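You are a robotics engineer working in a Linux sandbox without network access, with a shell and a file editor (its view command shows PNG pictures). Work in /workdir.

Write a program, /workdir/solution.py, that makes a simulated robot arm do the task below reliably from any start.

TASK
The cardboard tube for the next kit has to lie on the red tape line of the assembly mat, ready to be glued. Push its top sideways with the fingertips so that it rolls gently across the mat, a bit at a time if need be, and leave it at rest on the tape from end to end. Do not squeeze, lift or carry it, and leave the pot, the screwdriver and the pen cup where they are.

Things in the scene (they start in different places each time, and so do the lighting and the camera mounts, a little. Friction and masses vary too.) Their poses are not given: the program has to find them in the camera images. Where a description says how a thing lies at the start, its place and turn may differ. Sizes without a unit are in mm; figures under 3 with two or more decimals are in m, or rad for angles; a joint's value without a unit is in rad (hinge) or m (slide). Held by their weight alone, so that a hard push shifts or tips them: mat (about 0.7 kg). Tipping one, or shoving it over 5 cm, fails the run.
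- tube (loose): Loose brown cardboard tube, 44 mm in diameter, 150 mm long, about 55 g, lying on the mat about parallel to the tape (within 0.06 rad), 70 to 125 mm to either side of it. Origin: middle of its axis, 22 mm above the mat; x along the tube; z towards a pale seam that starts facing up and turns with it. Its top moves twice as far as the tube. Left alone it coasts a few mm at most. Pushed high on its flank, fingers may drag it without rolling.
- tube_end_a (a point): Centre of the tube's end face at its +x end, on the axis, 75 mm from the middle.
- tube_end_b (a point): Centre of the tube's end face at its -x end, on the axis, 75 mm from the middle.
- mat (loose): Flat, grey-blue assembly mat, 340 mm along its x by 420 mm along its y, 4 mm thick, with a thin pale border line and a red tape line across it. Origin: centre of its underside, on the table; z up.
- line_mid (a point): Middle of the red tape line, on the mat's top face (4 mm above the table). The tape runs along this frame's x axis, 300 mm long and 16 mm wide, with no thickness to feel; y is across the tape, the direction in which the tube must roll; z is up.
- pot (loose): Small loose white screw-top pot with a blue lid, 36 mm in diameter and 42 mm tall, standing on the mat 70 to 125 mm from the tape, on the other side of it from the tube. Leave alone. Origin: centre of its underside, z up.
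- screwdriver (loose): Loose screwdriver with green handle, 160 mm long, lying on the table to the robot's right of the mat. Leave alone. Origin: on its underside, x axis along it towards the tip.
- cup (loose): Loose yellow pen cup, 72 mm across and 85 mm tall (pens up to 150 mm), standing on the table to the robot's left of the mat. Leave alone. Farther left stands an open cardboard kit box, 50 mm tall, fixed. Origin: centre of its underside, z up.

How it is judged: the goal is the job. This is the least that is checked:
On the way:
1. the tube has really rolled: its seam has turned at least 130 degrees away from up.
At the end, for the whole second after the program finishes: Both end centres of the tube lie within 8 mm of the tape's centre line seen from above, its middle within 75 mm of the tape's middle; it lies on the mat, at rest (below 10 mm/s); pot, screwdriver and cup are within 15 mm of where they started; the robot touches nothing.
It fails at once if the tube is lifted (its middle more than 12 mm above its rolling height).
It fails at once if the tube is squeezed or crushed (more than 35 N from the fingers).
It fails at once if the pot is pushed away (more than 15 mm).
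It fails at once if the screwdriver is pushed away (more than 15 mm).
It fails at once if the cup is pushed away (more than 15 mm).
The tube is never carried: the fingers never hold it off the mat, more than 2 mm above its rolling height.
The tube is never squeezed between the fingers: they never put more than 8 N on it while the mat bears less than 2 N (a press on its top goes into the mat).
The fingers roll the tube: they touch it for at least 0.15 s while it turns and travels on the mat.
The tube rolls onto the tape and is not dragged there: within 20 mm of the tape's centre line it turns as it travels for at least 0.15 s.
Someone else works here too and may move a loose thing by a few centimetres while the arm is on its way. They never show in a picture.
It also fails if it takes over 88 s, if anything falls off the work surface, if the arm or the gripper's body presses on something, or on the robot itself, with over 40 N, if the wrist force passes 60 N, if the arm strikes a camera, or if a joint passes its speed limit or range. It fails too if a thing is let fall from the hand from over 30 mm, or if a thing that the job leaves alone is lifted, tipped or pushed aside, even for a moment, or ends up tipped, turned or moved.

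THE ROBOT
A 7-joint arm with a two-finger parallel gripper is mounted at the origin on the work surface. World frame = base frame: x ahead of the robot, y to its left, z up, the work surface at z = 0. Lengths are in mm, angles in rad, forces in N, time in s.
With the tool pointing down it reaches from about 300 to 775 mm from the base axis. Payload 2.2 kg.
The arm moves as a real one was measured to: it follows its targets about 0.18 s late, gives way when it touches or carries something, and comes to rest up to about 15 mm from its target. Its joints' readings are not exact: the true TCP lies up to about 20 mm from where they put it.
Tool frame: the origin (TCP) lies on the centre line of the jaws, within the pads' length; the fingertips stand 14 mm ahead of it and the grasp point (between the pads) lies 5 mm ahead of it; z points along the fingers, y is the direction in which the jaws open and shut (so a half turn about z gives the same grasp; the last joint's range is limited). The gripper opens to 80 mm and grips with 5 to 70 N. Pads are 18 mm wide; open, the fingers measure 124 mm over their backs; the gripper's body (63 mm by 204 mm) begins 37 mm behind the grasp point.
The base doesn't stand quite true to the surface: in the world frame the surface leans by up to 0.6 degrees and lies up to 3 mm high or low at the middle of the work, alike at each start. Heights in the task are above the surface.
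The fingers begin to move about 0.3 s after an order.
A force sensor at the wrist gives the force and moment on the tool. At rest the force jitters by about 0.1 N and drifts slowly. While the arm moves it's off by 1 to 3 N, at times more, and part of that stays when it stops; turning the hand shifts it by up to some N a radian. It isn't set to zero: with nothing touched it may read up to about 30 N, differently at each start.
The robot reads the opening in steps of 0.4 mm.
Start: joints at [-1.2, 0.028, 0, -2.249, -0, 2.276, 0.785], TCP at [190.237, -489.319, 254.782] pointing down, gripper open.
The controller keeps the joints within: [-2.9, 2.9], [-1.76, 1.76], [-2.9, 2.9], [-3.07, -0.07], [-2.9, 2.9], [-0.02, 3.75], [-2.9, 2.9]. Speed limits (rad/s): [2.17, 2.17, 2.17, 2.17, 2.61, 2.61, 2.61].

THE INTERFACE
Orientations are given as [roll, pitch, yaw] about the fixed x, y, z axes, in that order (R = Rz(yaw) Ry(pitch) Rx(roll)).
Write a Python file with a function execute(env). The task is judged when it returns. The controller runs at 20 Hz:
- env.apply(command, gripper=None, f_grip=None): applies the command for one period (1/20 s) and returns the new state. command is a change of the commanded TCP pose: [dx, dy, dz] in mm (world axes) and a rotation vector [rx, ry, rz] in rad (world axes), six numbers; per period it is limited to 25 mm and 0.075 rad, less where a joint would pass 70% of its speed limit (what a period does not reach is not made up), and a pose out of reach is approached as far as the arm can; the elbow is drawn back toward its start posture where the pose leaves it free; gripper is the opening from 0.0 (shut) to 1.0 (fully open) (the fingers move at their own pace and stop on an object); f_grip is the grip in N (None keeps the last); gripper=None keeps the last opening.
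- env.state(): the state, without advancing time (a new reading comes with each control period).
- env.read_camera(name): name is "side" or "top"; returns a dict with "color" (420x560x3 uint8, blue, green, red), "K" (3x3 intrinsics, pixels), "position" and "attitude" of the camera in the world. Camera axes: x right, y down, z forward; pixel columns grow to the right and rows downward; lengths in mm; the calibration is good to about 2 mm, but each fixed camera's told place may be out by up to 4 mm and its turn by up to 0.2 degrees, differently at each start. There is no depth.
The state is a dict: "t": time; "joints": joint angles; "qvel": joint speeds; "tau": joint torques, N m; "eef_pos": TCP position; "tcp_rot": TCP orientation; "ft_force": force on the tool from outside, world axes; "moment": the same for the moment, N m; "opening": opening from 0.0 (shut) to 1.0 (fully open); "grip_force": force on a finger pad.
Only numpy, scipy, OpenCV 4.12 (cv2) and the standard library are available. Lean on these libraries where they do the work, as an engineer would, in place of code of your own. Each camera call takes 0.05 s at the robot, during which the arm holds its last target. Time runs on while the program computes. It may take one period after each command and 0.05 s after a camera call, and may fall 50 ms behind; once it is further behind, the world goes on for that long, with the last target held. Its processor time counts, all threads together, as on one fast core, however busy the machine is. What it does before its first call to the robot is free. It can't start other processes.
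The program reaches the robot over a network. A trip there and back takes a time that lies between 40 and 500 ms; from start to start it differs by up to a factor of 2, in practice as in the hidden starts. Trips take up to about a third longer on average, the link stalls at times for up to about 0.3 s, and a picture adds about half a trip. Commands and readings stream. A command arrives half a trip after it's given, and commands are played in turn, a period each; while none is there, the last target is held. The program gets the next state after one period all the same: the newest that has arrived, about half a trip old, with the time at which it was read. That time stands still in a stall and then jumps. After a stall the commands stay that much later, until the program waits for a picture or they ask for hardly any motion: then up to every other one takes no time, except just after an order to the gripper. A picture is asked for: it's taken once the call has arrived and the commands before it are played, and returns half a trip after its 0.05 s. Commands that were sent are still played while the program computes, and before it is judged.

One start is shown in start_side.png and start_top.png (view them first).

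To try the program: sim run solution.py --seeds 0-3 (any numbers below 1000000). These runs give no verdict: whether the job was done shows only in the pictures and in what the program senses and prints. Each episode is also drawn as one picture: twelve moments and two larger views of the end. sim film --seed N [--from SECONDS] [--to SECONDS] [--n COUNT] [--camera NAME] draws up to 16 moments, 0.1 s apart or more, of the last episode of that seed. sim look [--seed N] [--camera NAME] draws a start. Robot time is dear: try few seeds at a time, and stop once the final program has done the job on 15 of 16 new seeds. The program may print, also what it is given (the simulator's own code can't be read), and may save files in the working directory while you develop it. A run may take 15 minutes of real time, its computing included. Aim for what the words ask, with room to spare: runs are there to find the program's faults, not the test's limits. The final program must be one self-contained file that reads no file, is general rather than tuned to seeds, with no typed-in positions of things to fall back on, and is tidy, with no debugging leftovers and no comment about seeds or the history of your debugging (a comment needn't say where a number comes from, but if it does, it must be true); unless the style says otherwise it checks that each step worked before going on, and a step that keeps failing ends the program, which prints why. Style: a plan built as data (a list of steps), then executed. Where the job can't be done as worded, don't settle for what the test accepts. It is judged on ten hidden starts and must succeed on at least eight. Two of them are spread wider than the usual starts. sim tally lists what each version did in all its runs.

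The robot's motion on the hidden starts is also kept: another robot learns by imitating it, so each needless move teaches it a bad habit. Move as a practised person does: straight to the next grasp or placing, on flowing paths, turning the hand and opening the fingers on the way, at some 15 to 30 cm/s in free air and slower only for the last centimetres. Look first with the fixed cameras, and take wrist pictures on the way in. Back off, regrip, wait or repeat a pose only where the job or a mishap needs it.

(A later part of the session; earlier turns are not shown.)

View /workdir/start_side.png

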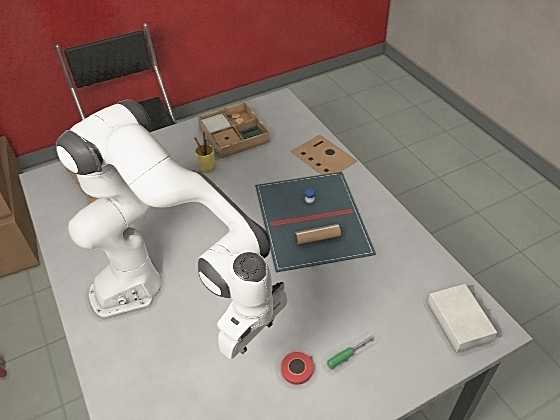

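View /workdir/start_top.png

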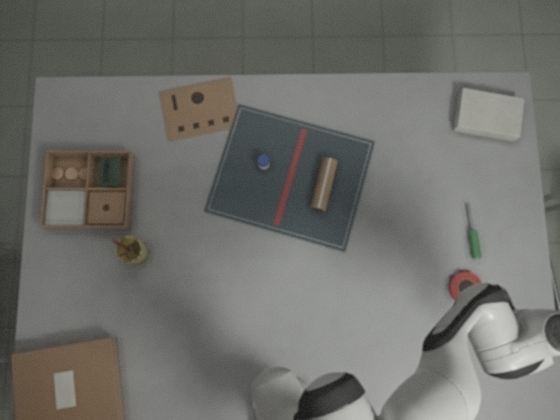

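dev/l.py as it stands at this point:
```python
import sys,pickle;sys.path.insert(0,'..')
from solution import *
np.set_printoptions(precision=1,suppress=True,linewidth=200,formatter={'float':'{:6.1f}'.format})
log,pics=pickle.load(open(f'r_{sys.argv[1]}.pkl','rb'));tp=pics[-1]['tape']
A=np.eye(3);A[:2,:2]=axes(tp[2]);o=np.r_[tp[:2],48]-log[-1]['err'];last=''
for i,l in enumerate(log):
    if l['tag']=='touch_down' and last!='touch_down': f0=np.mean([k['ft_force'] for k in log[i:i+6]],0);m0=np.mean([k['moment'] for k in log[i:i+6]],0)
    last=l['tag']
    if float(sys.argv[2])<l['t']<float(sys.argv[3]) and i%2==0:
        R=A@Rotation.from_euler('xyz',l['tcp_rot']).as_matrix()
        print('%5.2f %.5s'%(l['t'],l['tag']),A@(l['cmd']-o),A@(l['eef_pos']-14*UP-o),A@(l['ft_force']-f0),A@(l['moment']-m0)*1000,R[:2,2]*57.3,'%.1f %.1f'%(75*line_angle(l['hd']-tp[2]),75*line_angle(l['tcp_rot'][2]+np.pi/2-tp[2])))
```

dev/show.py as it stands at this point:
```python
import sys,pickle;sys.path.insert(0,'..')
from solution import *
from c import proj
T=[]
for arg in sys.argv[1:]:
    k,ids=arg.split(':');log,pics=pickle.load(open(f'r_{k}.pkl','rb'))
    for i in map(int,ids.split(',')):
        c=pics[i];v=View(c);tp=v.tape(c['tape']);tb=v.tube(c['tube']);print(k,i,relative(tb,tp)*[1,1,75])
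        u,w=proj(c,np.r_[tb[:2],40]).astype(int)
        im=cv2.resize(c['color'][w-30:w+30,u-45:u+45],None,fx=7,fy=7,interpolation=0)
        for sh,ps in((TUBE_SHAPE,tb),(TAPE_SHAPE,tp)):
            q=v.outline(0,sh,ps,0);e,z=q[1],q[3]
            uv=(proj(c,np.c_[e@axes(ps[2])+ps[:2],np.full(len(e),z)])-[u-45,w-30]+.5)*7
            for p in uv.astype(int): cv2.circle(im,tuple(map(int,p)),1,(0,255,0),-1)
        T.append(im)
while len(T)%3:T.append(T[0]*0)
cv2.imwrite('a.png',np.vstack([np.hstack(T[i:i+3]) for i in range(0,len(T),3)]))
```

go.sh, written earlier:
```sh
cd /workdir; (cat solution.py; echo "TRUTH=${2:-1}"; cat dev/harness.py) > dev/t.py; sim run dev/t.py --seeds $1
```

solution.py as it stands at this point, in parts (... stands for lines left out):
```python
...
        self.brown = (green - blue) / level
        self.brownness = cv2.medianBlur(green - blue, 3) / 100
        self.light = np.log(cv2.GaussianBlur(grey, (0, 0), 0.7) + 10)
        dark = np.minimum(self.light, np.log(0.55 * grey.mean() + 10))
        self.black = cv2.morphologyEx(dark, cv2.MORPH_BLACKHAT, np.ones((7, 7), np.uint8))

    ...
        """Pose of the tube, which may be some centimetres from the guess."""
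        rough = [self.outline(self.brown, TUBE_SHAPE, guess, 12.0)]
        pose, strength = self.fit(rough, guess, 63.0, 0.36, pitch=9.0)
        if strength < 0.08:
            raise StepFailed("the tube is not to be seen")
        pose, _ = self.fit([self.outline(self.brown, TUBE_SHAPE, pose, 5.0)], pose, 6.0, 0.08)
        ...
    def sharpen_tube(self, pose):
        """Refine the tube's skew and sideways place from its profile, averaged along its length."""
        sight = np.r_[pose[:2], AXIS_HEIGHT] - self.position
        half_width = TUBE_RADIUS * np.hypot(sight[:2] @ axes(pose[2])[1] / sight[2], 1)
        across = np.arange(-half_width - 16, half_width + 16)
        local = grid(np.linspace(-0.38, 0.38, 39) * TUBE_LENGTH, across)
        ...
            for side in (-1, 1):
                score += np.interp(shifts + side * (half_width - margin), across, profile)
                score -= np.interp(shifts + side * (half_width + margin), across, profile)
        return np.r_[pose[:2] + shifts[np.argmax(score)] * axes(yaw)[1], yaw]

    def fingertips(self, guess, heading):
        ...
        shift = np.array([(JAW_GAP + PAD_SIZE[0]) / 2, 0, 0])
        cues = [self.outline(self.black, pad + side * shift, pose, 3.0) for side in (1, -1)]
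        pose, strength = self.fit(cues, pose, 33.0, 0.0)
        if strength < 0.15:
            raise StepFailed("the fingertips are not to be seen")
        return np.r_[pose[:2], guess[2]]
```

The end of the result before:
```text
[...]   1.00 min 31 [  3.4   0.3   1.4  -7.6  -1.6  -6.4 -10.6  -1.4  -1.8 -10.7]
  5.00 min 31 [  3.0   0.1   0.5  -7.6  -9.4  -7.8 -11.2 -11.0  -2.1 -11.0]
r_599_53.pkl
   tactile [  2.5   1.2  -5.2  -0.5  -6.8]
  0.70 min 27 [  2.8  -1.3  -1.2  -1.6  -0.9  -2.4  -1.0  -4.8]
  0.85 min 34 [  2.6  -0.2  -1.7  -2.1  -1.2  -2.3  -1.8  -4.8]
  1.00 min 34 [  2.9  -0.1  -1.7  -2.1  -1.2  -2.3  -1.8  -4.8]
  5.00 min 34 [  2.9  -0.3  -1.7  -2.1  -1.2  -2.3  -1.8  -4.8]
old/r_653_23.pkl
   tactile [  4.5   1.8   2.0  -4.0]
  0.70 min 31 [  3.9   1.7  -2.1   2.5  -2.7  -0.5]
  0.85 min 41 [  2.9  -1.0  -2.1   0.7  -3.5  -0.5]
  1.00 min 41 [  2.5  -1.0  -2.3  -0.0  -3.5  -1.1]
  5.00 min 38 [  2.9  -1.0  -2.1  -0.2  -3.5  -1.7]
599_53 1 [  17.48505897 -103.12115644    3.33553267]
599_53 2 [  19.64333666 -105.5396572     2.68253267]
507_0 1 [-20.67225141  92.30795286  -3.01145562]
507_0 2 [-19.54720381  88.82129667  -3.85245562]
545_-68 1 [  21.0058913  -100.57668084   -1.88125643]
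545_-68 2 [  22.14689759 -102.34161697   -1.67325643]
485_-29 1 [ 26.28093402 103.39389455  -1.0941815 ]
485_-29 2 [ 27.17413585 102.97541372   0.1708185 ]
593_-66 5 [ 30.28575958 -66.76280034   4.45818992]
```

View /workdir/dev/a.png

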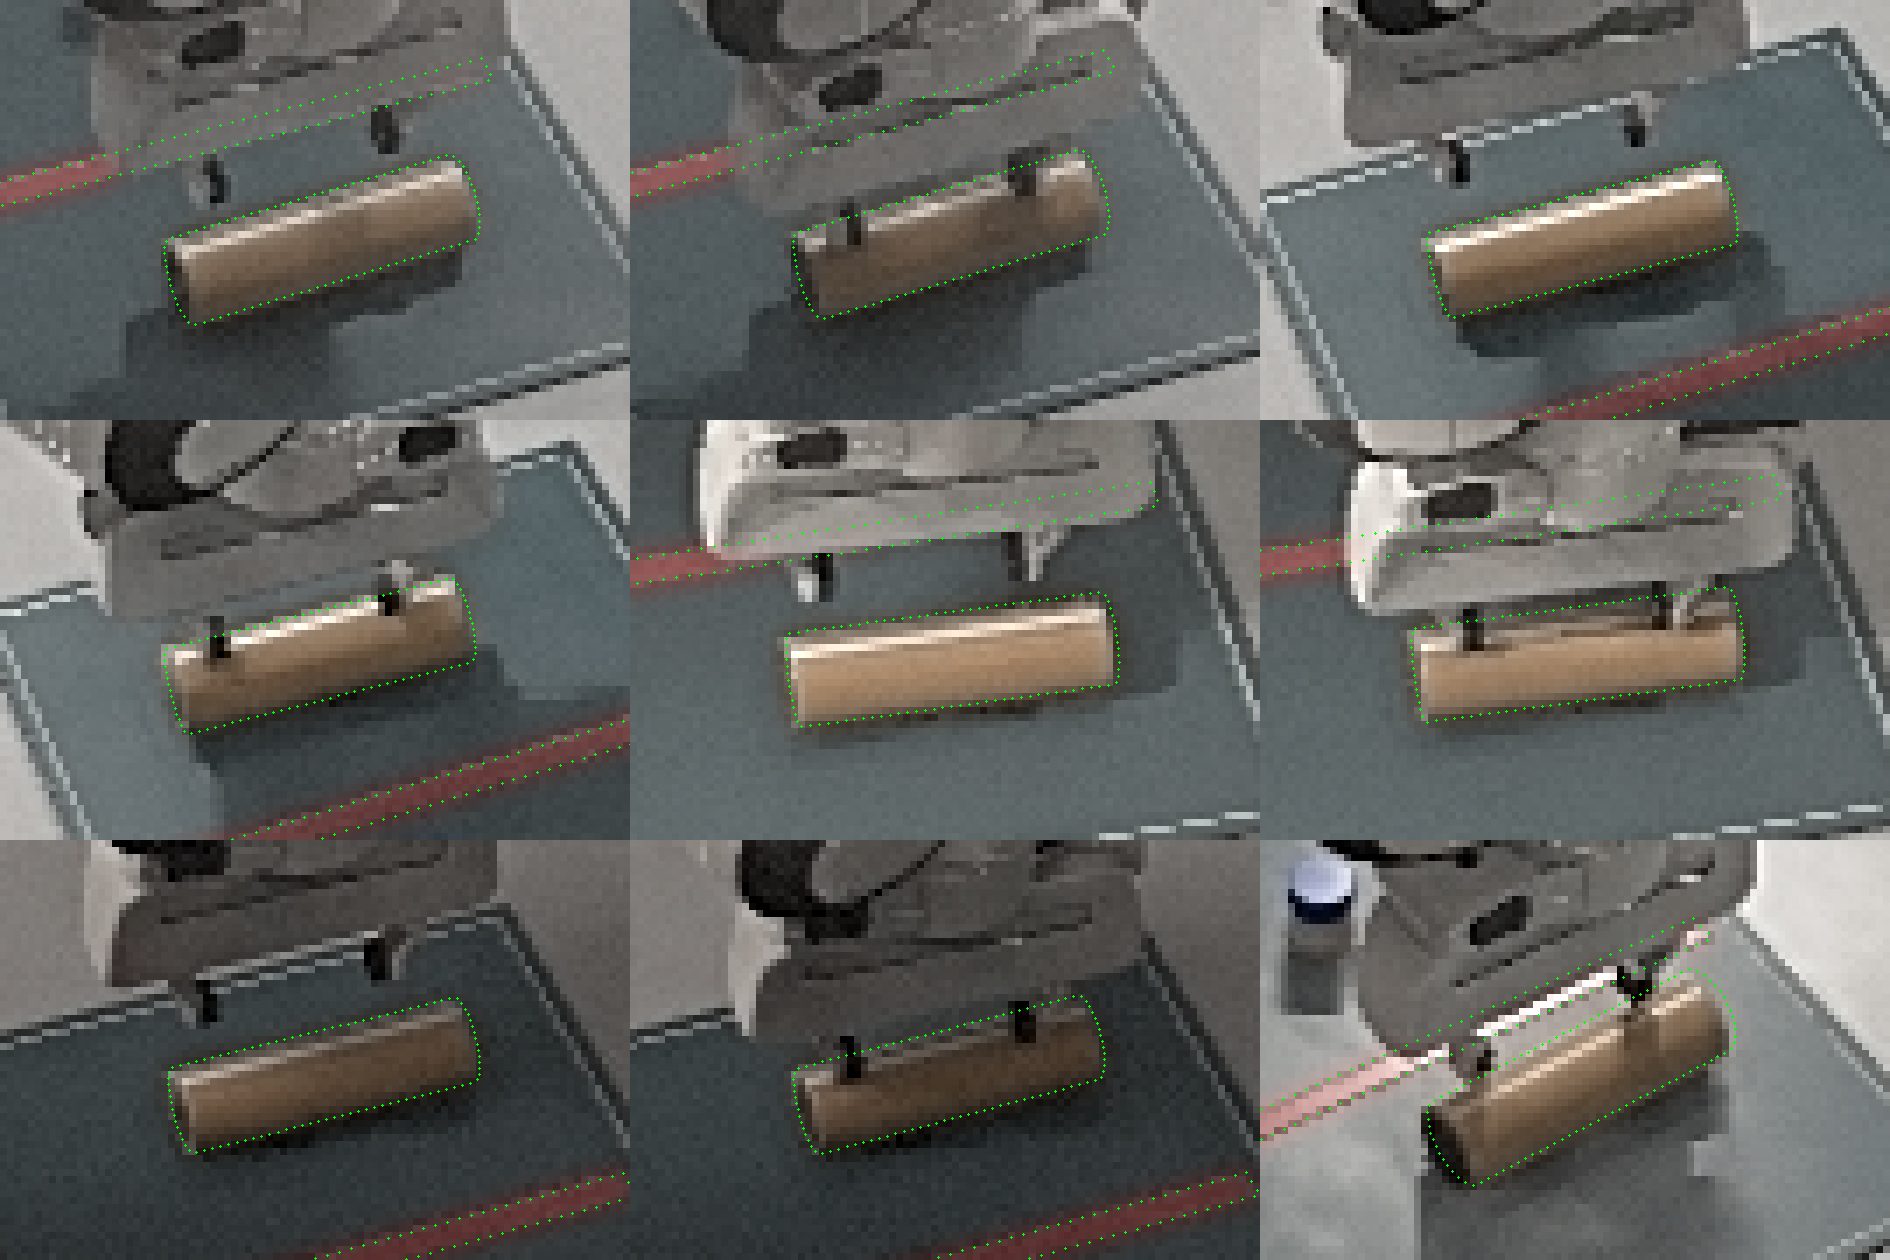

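```bash
cd /workdir; python3 - <<'E'
s=open('solution.py').read()
s=s.replace("0.55 * grey.mean()","0.8 * grey.mean()").replace("strength < 0.15","strength < 0.12").replace("strength < 0.08","strength < 0.06")
s=s.replace("""        return np.r_[pose[:2] + shifts[np.argmax(score)] * axes(yaw)[1], yaw]""","""        # The tube's dark underside makes it seem about a millimetre further from the camera.
        shift = shifts[np.argmax(score)] - 1.3 * slant
        return np.r_[pose[:2] + shift * axes(yaw)[1], yaw]""")
s=s.replace("""        half_width = TUBE_RADIUS * np.hypot(sight[:2] @ axes(pose[2])[1] / sight[2], 1)""","""        slant = sight[:2] @ axes(pose[2])[1] / -sight[2]
        half_width = TUBE_RADIUS * np.hypot(slant, 1)""")
open('solution.py','w').write(s)
E
mkdir -p dev/old2; mv dev/r_*.pkl dev/old2/
bash dev/go.sh 8-13; cd dev; python3 a1.py | grep -v '^ *\['
```

```text
seed 8: ran (35.11 s, 1.06 s of it while the program computed)
  peaks (forces smoothed over 0.04 s; joint_speed as a share of its limit): {'wrist_N': 9.33, 'joint_speed': 0.35}
  printed:
      6.5 land off 3.3 dz 0.0 err [-11.6  -4.2  -7.8] lvl 1.9 tube [25.  87.5  2.2]
      9.2 land off 6.9 dz 0.2 err [-11.6  -4.2  -8. ] lvl 2.1 tube [26.4 68.6 -3.1]
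      12.3 land off 8.1 dz 0.2 err [-11.6  -4.2  -8.2] lvl 2.0 tube [29.7 44.1 -1.7]
      15.3 land off 8.4 dz 0.1 err [-11.6  -4.2  -8.3] lvl 2.0 tube [29.5 21.8 -0.4]
      17.9 land off -2.0 dz 0.5 err [-11.6  -4.2  -8.8] lvl 2.3 tube [31.2 -3.8  1.7]
      20.1 land off -0.3 dz 0.1 err [-11.6  -4.2  -8.9] lvl 2.3 tube [31.1  2.7 -1.4]
      22.5 land off -0.7 dz 0.1 err [-11.6  -4.2  -9. ] lvl 2.5 tube [32.2 -0.1 -5.7]
      24.6 land off -0.0 dz 0.1 err [-11.6  -4.2  -9.1] lvl 2.0 tube [34.1  2.1 -5. ]
      26.8 land off 0.3 dz 0.1 err [-11.6  -4.2  -9.2] lvl 2.5 tube [35.5 -0.5 -4.4]
      29.1 land off 1.0 dz -0.0 err [-11.6  -4.2  -9.2] lvl 2.4 tube [36.9  2.4 -1.1]
    The tube lies on the tape, its ends within 3.5 mm of the centre line.
    end 31.2 side [37.2  0.8 -2.7] tape [581.2  39.2  10.1] q7 2.29
    TOP TRUTH [33.8  0.4 -2.7] end err 3.1
    log 581_39
seed 9: ran (29.37 s, 0.88 s of it while the program computed)
  peaks (forces smoothed over 0.04 s; joint_speed as a share of its limit): {'wrist_N': 8.0, 'joint_speed': 0.31}
  printed:
      6.2 land off 9.2 dz 0.0 err [-13.1  11.6  -8.2] lvl 1.9 tube [ 16.7 115.2   3.1]
      9.1 land off 7.5 dz 0.3 err [-13.1  11.6  -8.5] lvl 2.0 tube [16.3 86.1 -0.9]
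      12.0 land off 8.3 dz 0.3 err [-13.1  11.6  -8.7] lvl 2.3 tube [ 8.9 63.8  0.6]
      15.0 land off 8.5 dz 0.3 err [-13.1  11.6  -9.1] lvl 2.1 tube [11.1 38.  -1.9]
      17.9 land off 2.1 dz -0.0 err [-13.1  11.6  -9.1] lvl 2.3 tube [ 0.5  8.8 -1.8]
      20.4 land off 4.4 dz 0.2 err [-13.1  11.6  -9.2] lvl 2.6 tube [ 8.6  9.1 -0.5]
      22.9 land off 3.8 dz 0.2 err [-13.1  11.6  -9.5] lvl 1.9 tube [ 6.4  8.8 -0.9]
    The tube lies on the tape, its ends within 2.9 mm of the centre line.
    end 25.2 side [ 6.6 -0.4 -2.5] tape [602.7 -25.2   9.9] q7 2.14
    TOP TRUTH [ 4.8  3.9 -2.9] end err 6.8
    log 602_-25
seed 10: ran (11.49 s, 0.64 s of it while the program computed)
  peaks (forces smoothed over 0.04 s; joint_speed as a share of its limit): {'wrist_N': 21.93, 'joint_speed': 0.65}
  printed:
    Trying 'sight the fingertips and the tube' again: the fingertips are not to be seen.
    Trying 'sight the fingertips and the tube' again: the fingertips are not to be seen.
    Trying 'sight the fingertips and the tube' again: the fingertips are not to be seen.
    Trying 'sight the fingertips and the tube' again: the fingertips are not to be seen.
    Stopped at 'sight the fingertips and the tube': the fingertips are not to be seen.
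    end 6.8 side [167.8 266.4 -85.6] tape [543.9  15.9 -12.1] q7 0.91
    TOP TRUTH [161.3 295.9 -86.3] end err 382.3
    log 543_15
seed 11: ran (26.73 s, 0.73 s of it while the program computed)
  peaks (forces smoothed over 0.04 s; joint_speed as a share of its limit): {'wrist_N': 12.87, 'joint_speed': 0.46}
  printed:
      6.1 land off 1.6 dz 0.0 err [-7.6  9.1 -6.4] lvl 1.9 tube [-14.3 116.5  -3.5]
      8.8 land off 5.6 dz 0.0 err [-7.6  9.1 -6.4] lvl 2.4 tube [-16.1 102.4  -2.4]
      11.6 land off 6.1 dz 0.2 err [-7.6  9.1 -6.6] lvl 2.0 tube [-13.6  86.4   0. ]
      14.5 land off 5.5 dz 0.1 err [-7.6  9.1 -6.7] lvl 2.3 tube [-7.9 64.3  0.6]
      17.5 land off 5.7 dz 0.3 err [-7.6  9.1 -7. ] lvl 1.4 tube [-2.9 41.6 -0.2]
      20.7 land off 6.8 dz 0.0 err [-7.6  9.1 -7. ] lvl 2.3 tube [ 3.  25.7  1.7]
    The tube lies on the tape, its ends within 4.9 mm of the centre line.
    end 23.2 side [10.4  1.9 -2.9] tape [493.5 -97.6 -15.9] q7 2.40
    TOP TRUTH [ 9.1 -1.8 -3.4] end err 5.2
    log 493_-97
seed 12: ran (20.92 s, 0.68 s of it while the program computed)
  peaks (forces smoothed over 0.04 s; joint_speed as a share of its limit): {'wrist_N': 5.49, 'joint_speed': 0.4}
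  printed:
      5.5 land off -5.3 dz 0.0 err [-10.3   8.9  -7.7] lvl 1.9 tube [ 21.9 -92.2  -2.1]
      8.4 land off -6.1 dz 0.0 err [-10.3   8.9  -7.7] lvl 2.3 tube [ 22.2 -68.6  -0.9]
      11.4 land off -6.4 dz -0.0 err [-10.3   8.9  -7.7] lvl 2.2 tube [ 19.8 -48.6   0. ]
      14.3 land off -6.8 dz -0.1 err [-10.3   8.9  -7.6] lvl 2.3 tube [ 17.8 -24.5   0.9]
    The tube lies on the tape, its ends within 3.3 mm of the centre line.
    end 17.1 side [16.3 -1.1  2.2] tape [526.3 -10.8 -10.8] q7 2.54
    TOP TRUTH [15.5 -1.9  0.7] end err 2.5
    log 526_-10
seed 13: ran (25.32 s, 0.63 s of it while the program computed)
  peaks (forces smoothed over 0.04 s; joint_speed as a share of its limit): {'wrist_N': 6.17, 'joint_speed': 0.28}
  printed:
      6.0 land off -7.8 dz 0.0 err [-10.6   6.   -8.2] lvl 1.9 tube [ 24.7 -85.2  -4.4]
      9.3 land off -7.5 dz 0.3 err [-10.6   6.   -8.5] lvl 1.8 tube [ 24.6 -58.6   1.4]
      12.5 land off -5.9 dz 0.2 err [-10.6   6.   -8.7] lvl 2.0 tube [ 21.6 -38.3  -0.5]
      15.6 land off -6.8 dz 0.3 err [-10.6   6.   -9. ] lvl 1.6 tube [ 23.4 -16.8   2.9]
      18.3 land off 2.5 dz 0.1 err [-10.6   6.   -9. ] lvl 2.1 tube [20.9 -2.   1.5]
    The tube lies on the tape, its ends within 3.3 mm of the centre line.
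    end 20.5 side [22.9  1.3  2. ] tape [591.2  94.5  -8.1] q7 -0.49
    TOP TRUTH [21.2  1.3  1.3] end err 2.6
    log 591_94
seed 8 drawn, picture: /workdir/pics/film_25_8.png
seed 9 drawn, picture: /workdir/pics/film_25_9.png
seed 10 drawn, picture: /workdir/pics/film_25_10.png
seed 11 drawn, picture: /workdir/pics/film_25_11.png
seed 12 drawn, picture: /workdir/pics/film_25_12.png
seed 13 drawn, picture: /workdir/pics/film_25_13.png
6 run
r_493_-97.pkl
  F [  -0.8   -0.0    6.3] M [  17.4  287.7   -1.1] xc -19 tilt 2.3 hand turn 1.4 hand [  -0.7  -34.6   -4.4] tube [  -1.8  -14.1    1.1]
  F [  -1.1    0.2    5.7] M [  22.3  180.7   -1.9] xc 11 tilt 2.1 hand turn 0.6 hand [  -0.2  -42.6   -3.9] tube [   2.6  -16.1    2.3]
  F [  -0.8   -0.0    6.0] M [   7.9  167.2   -4.8] xc 3 tilt 2.2 hand turn -1.1 hand [   2.7  -43.9   -2.0] tube [   5.6  -22.0    0.6]
  F [  -0.7    0.1    4.8] M [  18.9  159.4    7.4] xc 1 tilt 2.2 hand turn -1.7 hand [   3.8  -42.1   -2.0] tube [   4.9  -22.7   -0.7]
  F [  -0.8    0.2    4.3] M [  32.2    7.2    8.3] xc 39 tilt 1.7 hand turn -1.4 hand [   4.0  -41.1   -2.5] tube [   5.9  -15.8    2.0]
  F [  -1.1    0.3    4.9] M [  23.9  205.5    6.7] xc 6 tilt 2.1 hand turn -2.4 hand [   2.9  -48.0   -0.6] tube [   7.3  -23.9   -4.7]
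r_526_-10.pkl
  F [   0.1   -0.4    3.5] M [  22.8   47.2  -18.1] xc -20 tilt 2.1 hand turn 3.1 hand [   0.5   47.0   -2.6] tube [   0.2   23.6    1.2]
  F [   0.3   -0.1    3.3] M [  12.8   53.5   -2.8] xc -34 tilt 2.2 hand turn 2.4 hand [  -2.7   48.4   -3.6] tube [  -2.3   20.8    1.0]
  F [   0.0    0.0    3.6] M [  13.9   15.2   -3.6] xc -6 tilt 2.3 hand turn 1.8 hand [  -3.3   46.8   -1.8] tube [  -2.0   22.9    0.7]
  F [   0.2    0.2    3.2] M [  18.0   26.4    0.1] xc -24 tilt 2.3 hand turn 1.2 hand [  -3.1   47.1   -1.4] tube [  -1.5   23.6    1.4]
r_543_15.pkl
Traceback (most recent call last):
  File "/workdir/dev/a1.py", line 11, in <module>
    o.append((A@(v.fingertips(g,line_angle(p['s']['tcp_rot'][2]+np.pi/2))-g))[:2])
                 ~~~~~~~~~~~~^^^^^^^^^^^^^^^^^^^^^^^^^^^^^^^^^^^^^^^^^^^^
  File "/workdir/dev/../solution.py", line 248, in fingertips
    raise StepFailed("the fingertips are not to be seen")
solution.StepFailed: the fingertips are not to be seen
```

View /workdir/pics/film_25_10.png

```bash
cd /workdir/dev; python3 a1.py 581_39 602_-25 591_94; python3 l.py 602_-25 14.8 22 | cut -c1-150; python3 show.py 602_-25:1,2,3,4,5,6,7,8,9,10 493_-97:2,3 581_39:6,8,9
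```

View /workdir/dev/a.png

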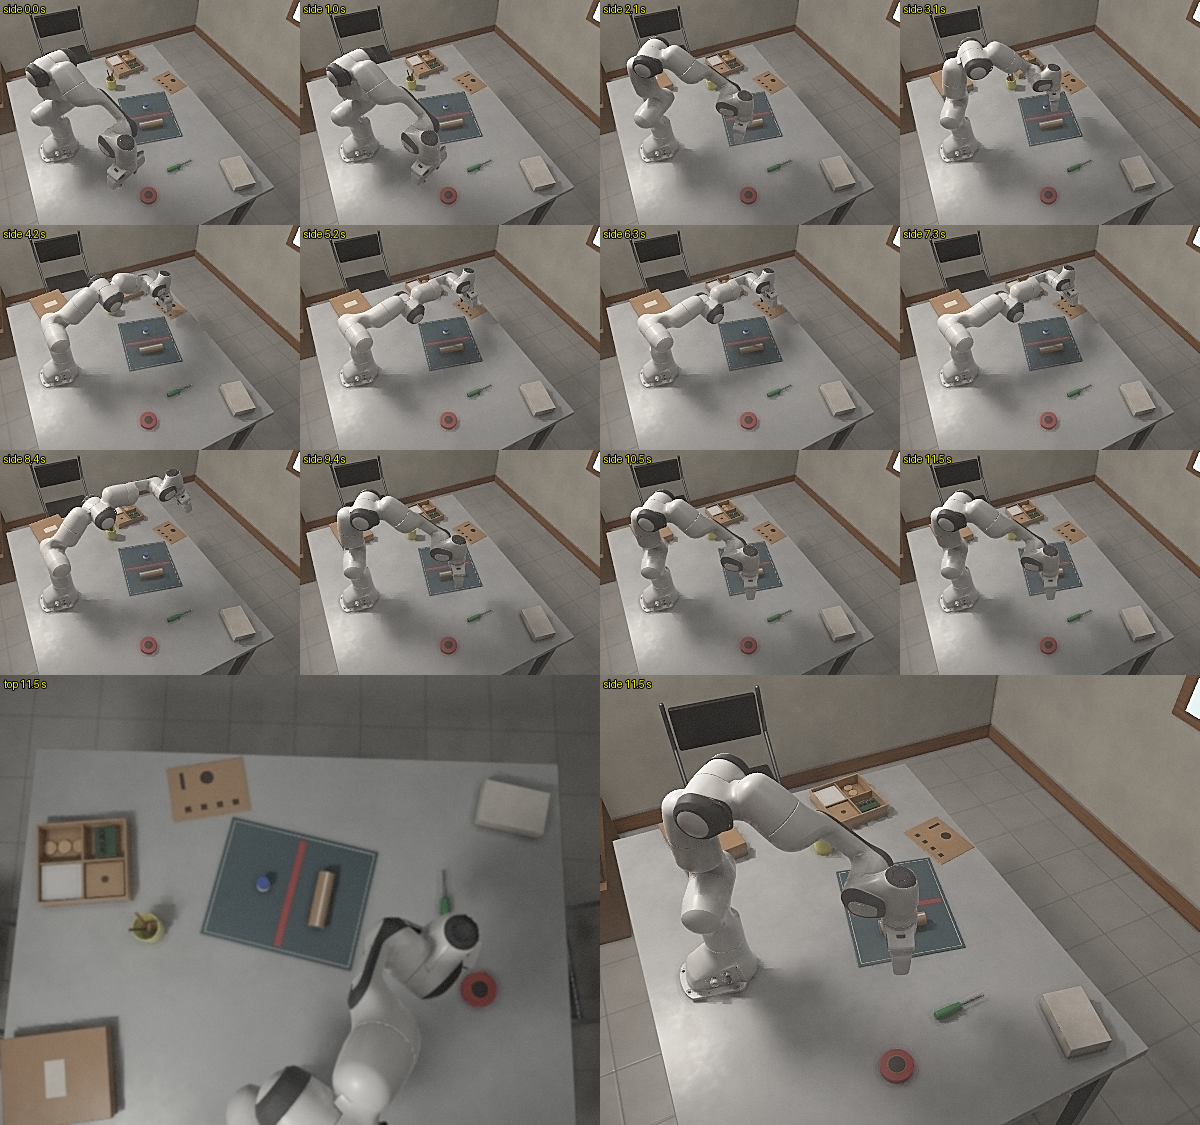

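```text
r_581_39.pkl
[[   2.0    1.1   -1.5   -1.7    0.0   -0.2   -0.9   -0.2]
 [   3.4    2.2   -2.3   -1.2   -1.0    1.7    0.7    1.7]]
  F [  -0.7    0.3    4.2] M [  25.9  183.1   17.5] xc -6 tilt 1.9 hand turn -2.7 hand [   1.1  -39.8   -1.7] tube [   1.4  -18.9   -5.3]
  F [  -0.8    0.2    4.7] M [  33.5  175.7   -3.3] xc 1 tilt 2.0 hand turn 1.0 hand [  -0.5  -47.4   -0.9] tube [   3.3  -24.5    1.5]
  F [  -0.9    0.1    5.6] M [  38.7  202.2    5.0] xc -0 tilt 1.9 hand turn -0.4 hand [  -1.9  -49.0   -1.1] tube [  -0.1  -22.6    1.1]
  F [  -0.4    0.1    4.5] M [  35.9   48.5    5.5] xc 6 tilt 1.8 hand turn -1.2 hand [  -1.4  -41.9    0.3] tube [   1.5  -25.4    2.2]
  F [  -0.5   -0.4    3.0] M [   4.7  127.9  -17.0] xc -3 tilt 2.0 hand turn 0.4 hand [   1.0    7.0   -0.3] tube [   0.0    6.1   -3.3]
  F [  -1.2   -0.3    3.4] M [  25.0  188.1    7.1] xc 20 tilt 1.9 hand turn -0.4 hand [   0.3   -3.2    0.0] tube [   1.3   -2.5   -4.3]
  F [  -0.4    0.4    4.1] M [   4.5  298.1   -4.0] xc -51 tilt 2.0 hand turn 1.9 hand [   0.2    1.6    0.1] tube [   1.7    2.2    0.8]
  F [  -0.2    0.2    3.7] M [  17.9  105.4  -18.1] xc -16 tilt 1.9 hand turn 1.5 hand [   0.9   -2.2    0.2] tube [   1.3   -2.5    0.6]
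r_602_-25.pkl
[[  -1.2    1.0   -3.3   -2.5   -1.3   -2.2   -2.0   -2.1]
 [  -0.8    1.8   -3.2   -3.0   -0.3   -2.2   -2.3   -3.0]]
  F [  -0.2    0.1    4.2] M [  20.9  141.2   11.9] xc -22 tilt 2.0 hand turn -3.4 hand [  -1.6  -51.7   -1.6] tube [  -0.6  -29.0   -4.0]
  F [   0.1   -0.1    3.3] M [   3.7   55.3    7.3] xc -26 tilt 2.0 hand turn -0.6 hand [  -4.8  -48.0   -4.3] tube [  -7.2  -22.6    1.5]
  F [   0.2    0.3    3.1] M [  -0.7   -9.3    4.6] xc -8 tilt 1.9 hand turn -1.8 hand [  -2.7  -49.8   -3.9] tube [   2.3  -25.5   -2.5]
  F [  -0.1    0.1    3.4] M [ -10.2   24.4    2.2] xc 2 tilt 2.0 hand turn -0.3 hand [  -3.6  -49.3   -5.2] tube [ -10.7  -29.1    0.3]
  F [  -0.8    0.3    2.7] M [  15.2  113.9   17.8] xc 22 tilt 1.9 hand turn -0.4 hand [  -3.3  -15.8   -0.3] tube [   8.3   -0.0    1.1]
  F [   0.3   -0.1    3.6] M [  23.0   35.0   -3.0] xc -30 tilt 2.0 hand turn -1.2 hand [  -3.4  -15.5   -0.2] tube [  -2.1   -0.3   -0.4]
  F [  -0.1    0.0    3.8] M [  14.0   24.0   10.9] xc -2 tilt 1.8 hand turn -0.9 hand [  -1.3  -15.9    0.1] tube [   0.0   -9.1   -1.6]
r_591_94.pkl
[[   0.8    0.5   -0.2    0.0   -1.3   -2.2   -1.7   -3.2]
 [   3.2    1.7    0.3   -0.2   -3.3   -2.5   -4.1  -11.5]]
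  F [   0.3   -0.2    3.5] M [ -11.6   -6.4   -8.7] xc -19 tilt 2.2 hand turn 4.0 hand [  -0.7   50.1   -1.3] tube [   0.1   26.7    5.6]
  F [   0.4   -0.3    4.0] M [   0.7   33.6   13.2] xc -28 tilt 2.4 hand turn 0.7 hand [  -2.9   50.3   -3.4] tube [  -3.2   20.1   -1.8]
  F [  -0.3   -0.5    4.4] M [ -17.6  102.1   -8.4] xc -8 tilt 2.3 hand turn 2.0 hand [  -0.6   45.2   -1.6] tube [   1.6   21.5    3.5]
  F [   0.0    0.1    3.9] M [ -21.9    6.4    5.5] xc -2 tilt 2.2 hand turn -0.3 hand [  -4.0   32.4    0.1] tube [  -2.4   14.9   -1.3]
  F [  -0.4   -0.3    5.0] M [ -13.8  273.6    1.1] xc -36 tilt 2.3 hand turn 0.2 hand [   0.2    3.5    0.2] tube [   1.7    3.1   -0.4]
14.89 touch [  11.4   46.1   -8.3] [  12.1   46.6    0.3] [  -0.1    0.4    0.7] [   5.4  -29.4    7.3] [   1.5   -0.6] -1.9 -0.1
14.99 touch [  11.4   46.1  -10.7] [  12.4   46.6   -0.0] [  -0.7    0.3    2.9] [  10.6   33.8    3.5] [   1.6   -0.6] -1.9 -0.2
15.09 sweep [  11.4   46.0   -9.0] [  12.6   46.5   -0.1] [  -1.0    0.6    3.9] [  19.7   52.5    4.6] [   1.6   -0.6] -1.9 -0.2
15.19 sweep [  11.2   44.3   -9.2] [  12.8   46.5   -0.1] [  -0.9    0.3    4.4] [  18.2  102.2   -4.5] [   1.7   -0.6] -1.8 -0.2
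15.28 sweep [  11.2   39.2   -9.3] [  12.8   46.5   -0.1] [  -1.0    0.3    4.5] [  21.8  157.9   -0.1] [   1.7   -0.6] -1.5 -0.2
15.38 sweep [  11.2   32.5   -9.4] [  12.9   46.2   -0.1] [  -1.0    0.4    3.7] [  45.6  118.4   14.8] [   1.7   -0.6] -1.1 -0.2
15.49 sweep [  11.2   25.7   -9.8] [  12.8   44.2   -0.1] [  -0.8    0.6    3.8] [  62.8   58.1   36.8] [   1.8   -0.7] -0.7 -0.4
15.58 sweep [  11.2   18.8  -10.3] [  12.6   40.5   -0.1] [   0.0    0.9    3.8] [  53.8   11.4   18.3] [   1.9   -0.8] -0.3 -0.9
15.69 sweep [  11.6   12.0  -10.6] [  12.0   34.2   -0.0] [   0.6    0.5    4.2] [  42.8  -61.7  -10.3] [   2.0   -0.9] 0.1 -1.5
15.79 sweep [  12.3    5.2  -10.7] [  11.1   27.3   -0.0] [   1.0   -0.1    6.6] [  58.0   34.1  -15.8] [   2.1   -0.9] 0.5 -1.7
15.89 sweep [  13.1   -1.1  -10.4] [  10.0   20.2   -0.2] [   0.8   -0.3    3.8] [   4.0  -89.9   -9.9] [   2.2   -1.0] 0.9 -1.5
15.99 sweep [  14.1   -4.5  -10.8] [   8.5   13.4   -0.8] [   0.5    0.3    2.8] [ -19.3  -70.7  -16.3] [   2.1   -1.0] 1.1 -1.3
16.09 sweep [  15.4   -5.1  -11.6] [   7.6    6.9   -1.9] [   0.3    0.4    2.3] [ -52.1  -28.5  -12.9] [   2.1   -1.0] 1.1 -1.0
16.18 lift_ [  15.4   -5.1  -10.2] [   7.5    1.9   -3.1] [  -1.0    0.0    2.0] [-102.4   60.2    1.2] [   2.1   -1.0] 1.1 -0.8
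16.28 lift_ [  15.4   -5.1   -3.2] [   8.0   -1.7   -4.4] [  -0.5   -0.5    2.2] [-127.7   72.8    8.1] [   2.1   -1.0] 1.1 -0.7
16.37 lift_ [  15.4   -5.1    5.2] [   8.5   -2.6   -5.3] [  -0.2   -0.5    1.5] [ -99.6   38.0   -2.4] [   2.1   -1.0] 1.1 -0.5
16.48 lift_ [  15.4   -5.1   12.2] [   9.4   -2.9   -5.0] [  -0.5    0.4   -0.0] [   5.9   26.5   -0.7] [   2.2   -1.1] 1.1 -0.5
16.59 lift_ [  15.4   -5.1   13.6] [  11.3   -3.3   -3.1] [   0.1    0.2   -0.6] [  29.2   -3.3   -4.0] [   2.3   -1.1] 1.1 -0.5
16.69 lift_ [  15.4   -5.1   13.6] [  12.9   -3.8    0.8] [   0.2    0.7   -0.2] [  33.2  -16.6    3.5] [   2.4   -1.1] 1.1 -0.5
17.07 touch [  15.2   -4.8   13.6] [  14.3   -4.2    9.7] [  -0.1    0.0    0.0] [   4.7    7.3   -3.7] [   2.4   -1.1] 1.1 -0.4
17.17 touch [   9.9    1.8   13.1] [  14.3   -4.1    9.7] [   0.2    0.0    0.0] [  -0.9   -2.3   -1.7] [   2.4   -1.1] 0.5 -0.4
17.27 touch [   3.0   10.4    9.3] [  14.3   -4.2    9.7] [  -0.1    0.1   -0.0] [  -4.0   -1.9    0.2] [   2.4   -1.1] -0.5 -0.4
17.37 touch [   0.6   13.3    3.2] [  14.3   -4.0    9.7] [  -0.0   -0.4   -0.1] [ -26.7    3.9   -4.0] [   2.4   -1.1] -1.4 -0.4
17.46 touch [   0.6   13.3    1.6] [  13.9   -2.3    9.1] [   0.3    0.1    1.6] [ -41.7  -67.7   11.0] [   2.3   -1.1] -1.6 -0.2
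17.57 touch [   0.6   13.3   -0.8] [  10.6    3.2    5.7] [   0.4   -0.5   -0.0] [  -4.4  -23.0    7.9] [   1.9   -0.9] -1.6 0.2
17.68 touch [   0.6   13.3   -3.2] [   6.9    8.7    1.3] [   0.0   -0.0    0.0] [  43.7   -2.9   -7.2] [   1.5   -0.8] -1.6 0.2
17.77 touch [   0.6   13.3   -5.6] [   5.7   11.0   -0.4] [  -0.9    0.0    4.4] [  19.1   68.7   22.8] [   1.6   -0.8] -1.6 0.1
17.87 touch [   0.6   13.3   -8.0] [   5.9   11.0   -0.4] [  -1.2    0.1    3.9] [ -24.2  133.5   24.2] [   1.7   -0.8] -1.6 0.1
17.97 sweep [   0.6   13.3   -6.0] [   5.9   11.0   -0.5] [  -1.3    0.2    5.3] [ -17.4  181.6   35.6] [   1.7   -0.8] -1.6 0.1
18.06 sweep [   1.0   11.7   -5.7] [   5.9   11.0   -0.6] [  -1.6    0.0    6.4] [  -9.9  275.5   37.1] [   1.8   -0.9] -1.4 0.1
18.16 sweep [   2.0    7.3   -4.9] [   5.9   11.0   -0.6] [  -1.7    0.2    6.3] [   6.7  274.6   35.2] [   1.8   -0.9] -0.8 0.1
18.27 sweep [   3.4    1.3   -4.1] [   6.0   11.0   -0.6] [  -1.4    0.1    5.9] [   9.2  272.7   20.3] [   1.8   -0.9] 0.0 0.1
18.38 sweep [   4.6   -4.2   -3.5] [   6.0   10.8   -0.5] [  -1.4    0.4    5.2] [  29.0  234.7   32.9] [   1.8   -0.9] 0.8 0.0
18.48 sweep [   5.4   -7.2   -3.2] [   5.9    9.1   -0.4] [   0.0    0.4    2.4] [  12.3  -23.3   32.3] [   1.9   -0.9] 1.2 -0.2
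18.57 sweep [   5.8   -7.7   -3.9] [   5.3    6.0   -0.4] [   0.2    0.5    0.4] [  19.2  -69.0    1.3] [   1.9   -0.9] 1.3 -0.5
18.68 lift_ [   5.8   -7.7   -2.4] [   4.2    1.1   -0.4] [  -0.1   -0.0   -0.0] [ -13.1  -14.4    9.1] [   1.9   -0.9] 1.3 -0.5
18.77 lift_ [   5.8   -7.7    4.8] [   3.2   -2.5   -0.6] [  -0.3   -0.3    0.3] [ -36.4  -17.3    4.3] [   1.9   -0.9] 1.3 -0.4
18.88 lift_ [   5.8   -7.7   12.1] [   2.6   -4.6   -0.8] [   0.1    0.4    0.2] [ -21.2   -8.9    9.3] [   1.9   -0.9] 1.3 -0.3
18.97 lift_ [   5.8   -7.7   13.6] [   2.6   -4.8   -0.8] [  -0.0    0.6    0.3] [  27.1  -24.4    6.8] [   1.9   -0.9] 1.3 -0.3
19.07 lift_ [   5.8   -7.7   13.6] [   3.1   -4.9    0.4] [  -0.0   -0.2   -0.5] [   9.9    6.1    2.5] [   2.0   -1.0] 1.3 -0.3
19.18 lift_ [   5.8   -7.7   13.6] [   4.5   -5.3    3.9] [  -1.3   -0.6    0.1] [ -14.1   -1.5   -4.3] [   2.3   -1.0] 1.3 -0.2
19.51 touch [   6.2   -4.8   13.5] [   6.6   -5.8    9.3] [   0.2    0.2    0.1] [  10.7  -11.0   -1.6] [   2.8   -1.2] 1.2 -0.2
19.61 touch [   7.7    5.9   11.7] [   6.6   -5.8    9.3] [  -0.1    0.0    0.0] [   2.9   -1.7    2.1] [   2.8   -1.2] 0.6 -0.2
19.71 touch [   8.6   12.6    6.1] [   6.6   -5.6    9.3] [  -0.2   -0.4   -0.1] [ -30.0   17.5    1.5] [   2.8   -1.1] -0.2 -0.2
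19.81 touch [   8.8   13.5    1.8] [   7.3   -2.9    9.3] [   0.6    0.0    0.4] [ -50.8   13.7   -7.4] [   2.8   -1.1] -0.5 0.1
19.89 touch [   8.8   13.5    0.4] [   8.4    2.2    9.1] [  -0.1   -0.4    0.5] [   5.8   -4.6   -0.6] [   2.8   -1.0] -0.5 0.6
20.00 touch [   8.8   13.5   -2.0] [   9.3    9.1    7.5] [  -0.2    0.4    0.2] [  56.2  -20.5   15.0] [   2.6   -1.0] -0.5 0.9
20.11 touch [   8.8   13.5   -4.4] [   8.9   12.6    4.7] [   0.4    0.5   -0.3] [  55.8  -15.4   -8.3] [   2.4   -0.9] -0.5 1.0
20.21 touch [   8.8   13.5   -6.8] [   7.9   13.2    2.1] [   0.1   -0.3    0.3] [ -27.2  -19.3    0.5] [   2.2   -0.9] -0.5 1.0
20.30 touch [   8.8   13.5   -9.2] [   7.1   13.3   -0.0] [   0.3   -0.1    7.0] [  15.1  154.3    3.5] [   2.0   -0.8] -0.5 1.0
20.41 touch [   8.8   13.5   -8.4] [   7.2   13.4   -0.1] [  -0.5    0.1    5.3] [   9.0  324.8    9.8] [   2.0   -0.8] -0.5 1.0
20.50 sweep [   8.7   12.9   -8.1] [   7.2   13.4   -0.0] [  -0.7   -0.1    5.2] [  18.2  320.3    4.9] [   2.0   -0.8] -0.5 1.0
20.59 sweep [   8.4    9.7   -7.8] [   7.1   13.3   -0.1] [  -0.6   -0.1    5.3] [  10.5  324.5   11.1] [   2.0   -0.8] -0.2 1.0
20.71 sweep [   7.9    3.8   -7.5] [   7.2   13.3   -0.0] [  -0.7   -0.1    5.3] [  24.9  318.4    4.7] [   2.0   -0.8] 0.4 1.0
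20.81 sweep [   7.4   -2.1   -7.2] [   7.1   13.1   -0.1] [  -0.1    0.3    5.1] [  60.2  197.2    7.3] [   2.0   -0.8] 1.0 1.0
20.86 sweep [   7.3   -5.4   -7.0] [   7.0   12.5   -0.0] [   1.3    0.6    4.7] [  62.9 -104.8   -8.1] [   2.0   -0.8] 1.3 0.9
21.00 sweep [   7.2   -5.9   -6.9] [   6.1    7.6    0.1] [   0.8   -0.4    2.2] [  34.9 -103.1   -7.7] [   2.0   -0.9] 1.4 0.3
21.10 lift_ [   7.2   -5.9   -5.5] [   5.0    3.0   -0.0] [   0.5   -0.2    2.3] [ -13.7  -74.6   -4.4] [   2.0   -0.9] 1.4 -0.1
21.21 lift_ [   7.2   -5.9    1.4] [   4.2   -0.6   -0.1] [   0.8   -0.3    1.2] [ -36.5 -112.9   -8.7] [   2.0   -0.9] 1.4 -0.2
21.31 lift_ [   7.2   -5.9    9.5] [   3.8   -2.0   -0.2] [   0.4   -0.4    1.8] [ -21.2 -129.2   -9.5] [   2.0   -0.9] 1.4 -0.2
21.41 lift_ [   7.2   -5.9   13.6] [   3.8   -2.2   -0.2] [   0.0    0.3    1.7] [  19.7  -11.2   -7.1] [   2.0   -0.9] 1.4 -0.2
21.50 lift_ [   7.2   -5.9   13.8] [   4.1   -2.2    0.1] [  -0.6    0.4    0.3] [  10.7   56.7    8.0] [   2.0   -0.9] 1.4 -0.2
21.61 lift_ [   7.2   -5.9   13.8] [   5.0   -2.4    1.5] [  -0.2    0.3   -0.5] [  -9.5  -28.6    2.3] [   2.1   -0.9] 1.4 -0.1
21.95 touch [   7.2   -5.5   13.8] [   6.4   -2.8    9.3] [   0.0    0.1    0.0] [   3.6   -6.0    0.9] [   2.1   -0.9] 1.4 -0.1
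602_-25 1 [ 16.49702506 117.30176506   4.02250293]
602_-25 2 [ 16.6655628  115.18863515   3.13550293]
602_-25 3 [16.25629151 86.14017641 -0.86649707]
602_-25 4 [ 8.90327461 63.78370498  0.61550293]
602_-25 5 [11.10886787 38.01900295 -1.85949707]
602_-25 6 [ 0.49482879  8.76783996 -1.79649707]
602_-25 7 [ 8.62522641  9.08616791 -0.51549707]
602_-25 8 [ 6.44608825  8.83785929 -0.88749707]
602_-25 9 [ 5.52169251  0.60881797 -1.17749707]
602_-25 10 [ 6.62096157 -0.38412646 -2.50649707]
493_-97 2 [-14.30316194 116.4655736   -3.49182034]
493_-97 3 [-16.0756474  102.38782811  -2.41082034]
581_39 6 [31.19233282 -3.80465819  1.68700903]
581_39 8 [32.2298139  -0.0796928  -5.67799097]
581_39 9 [34.05528402  2.08899283 -4.96099097]
```

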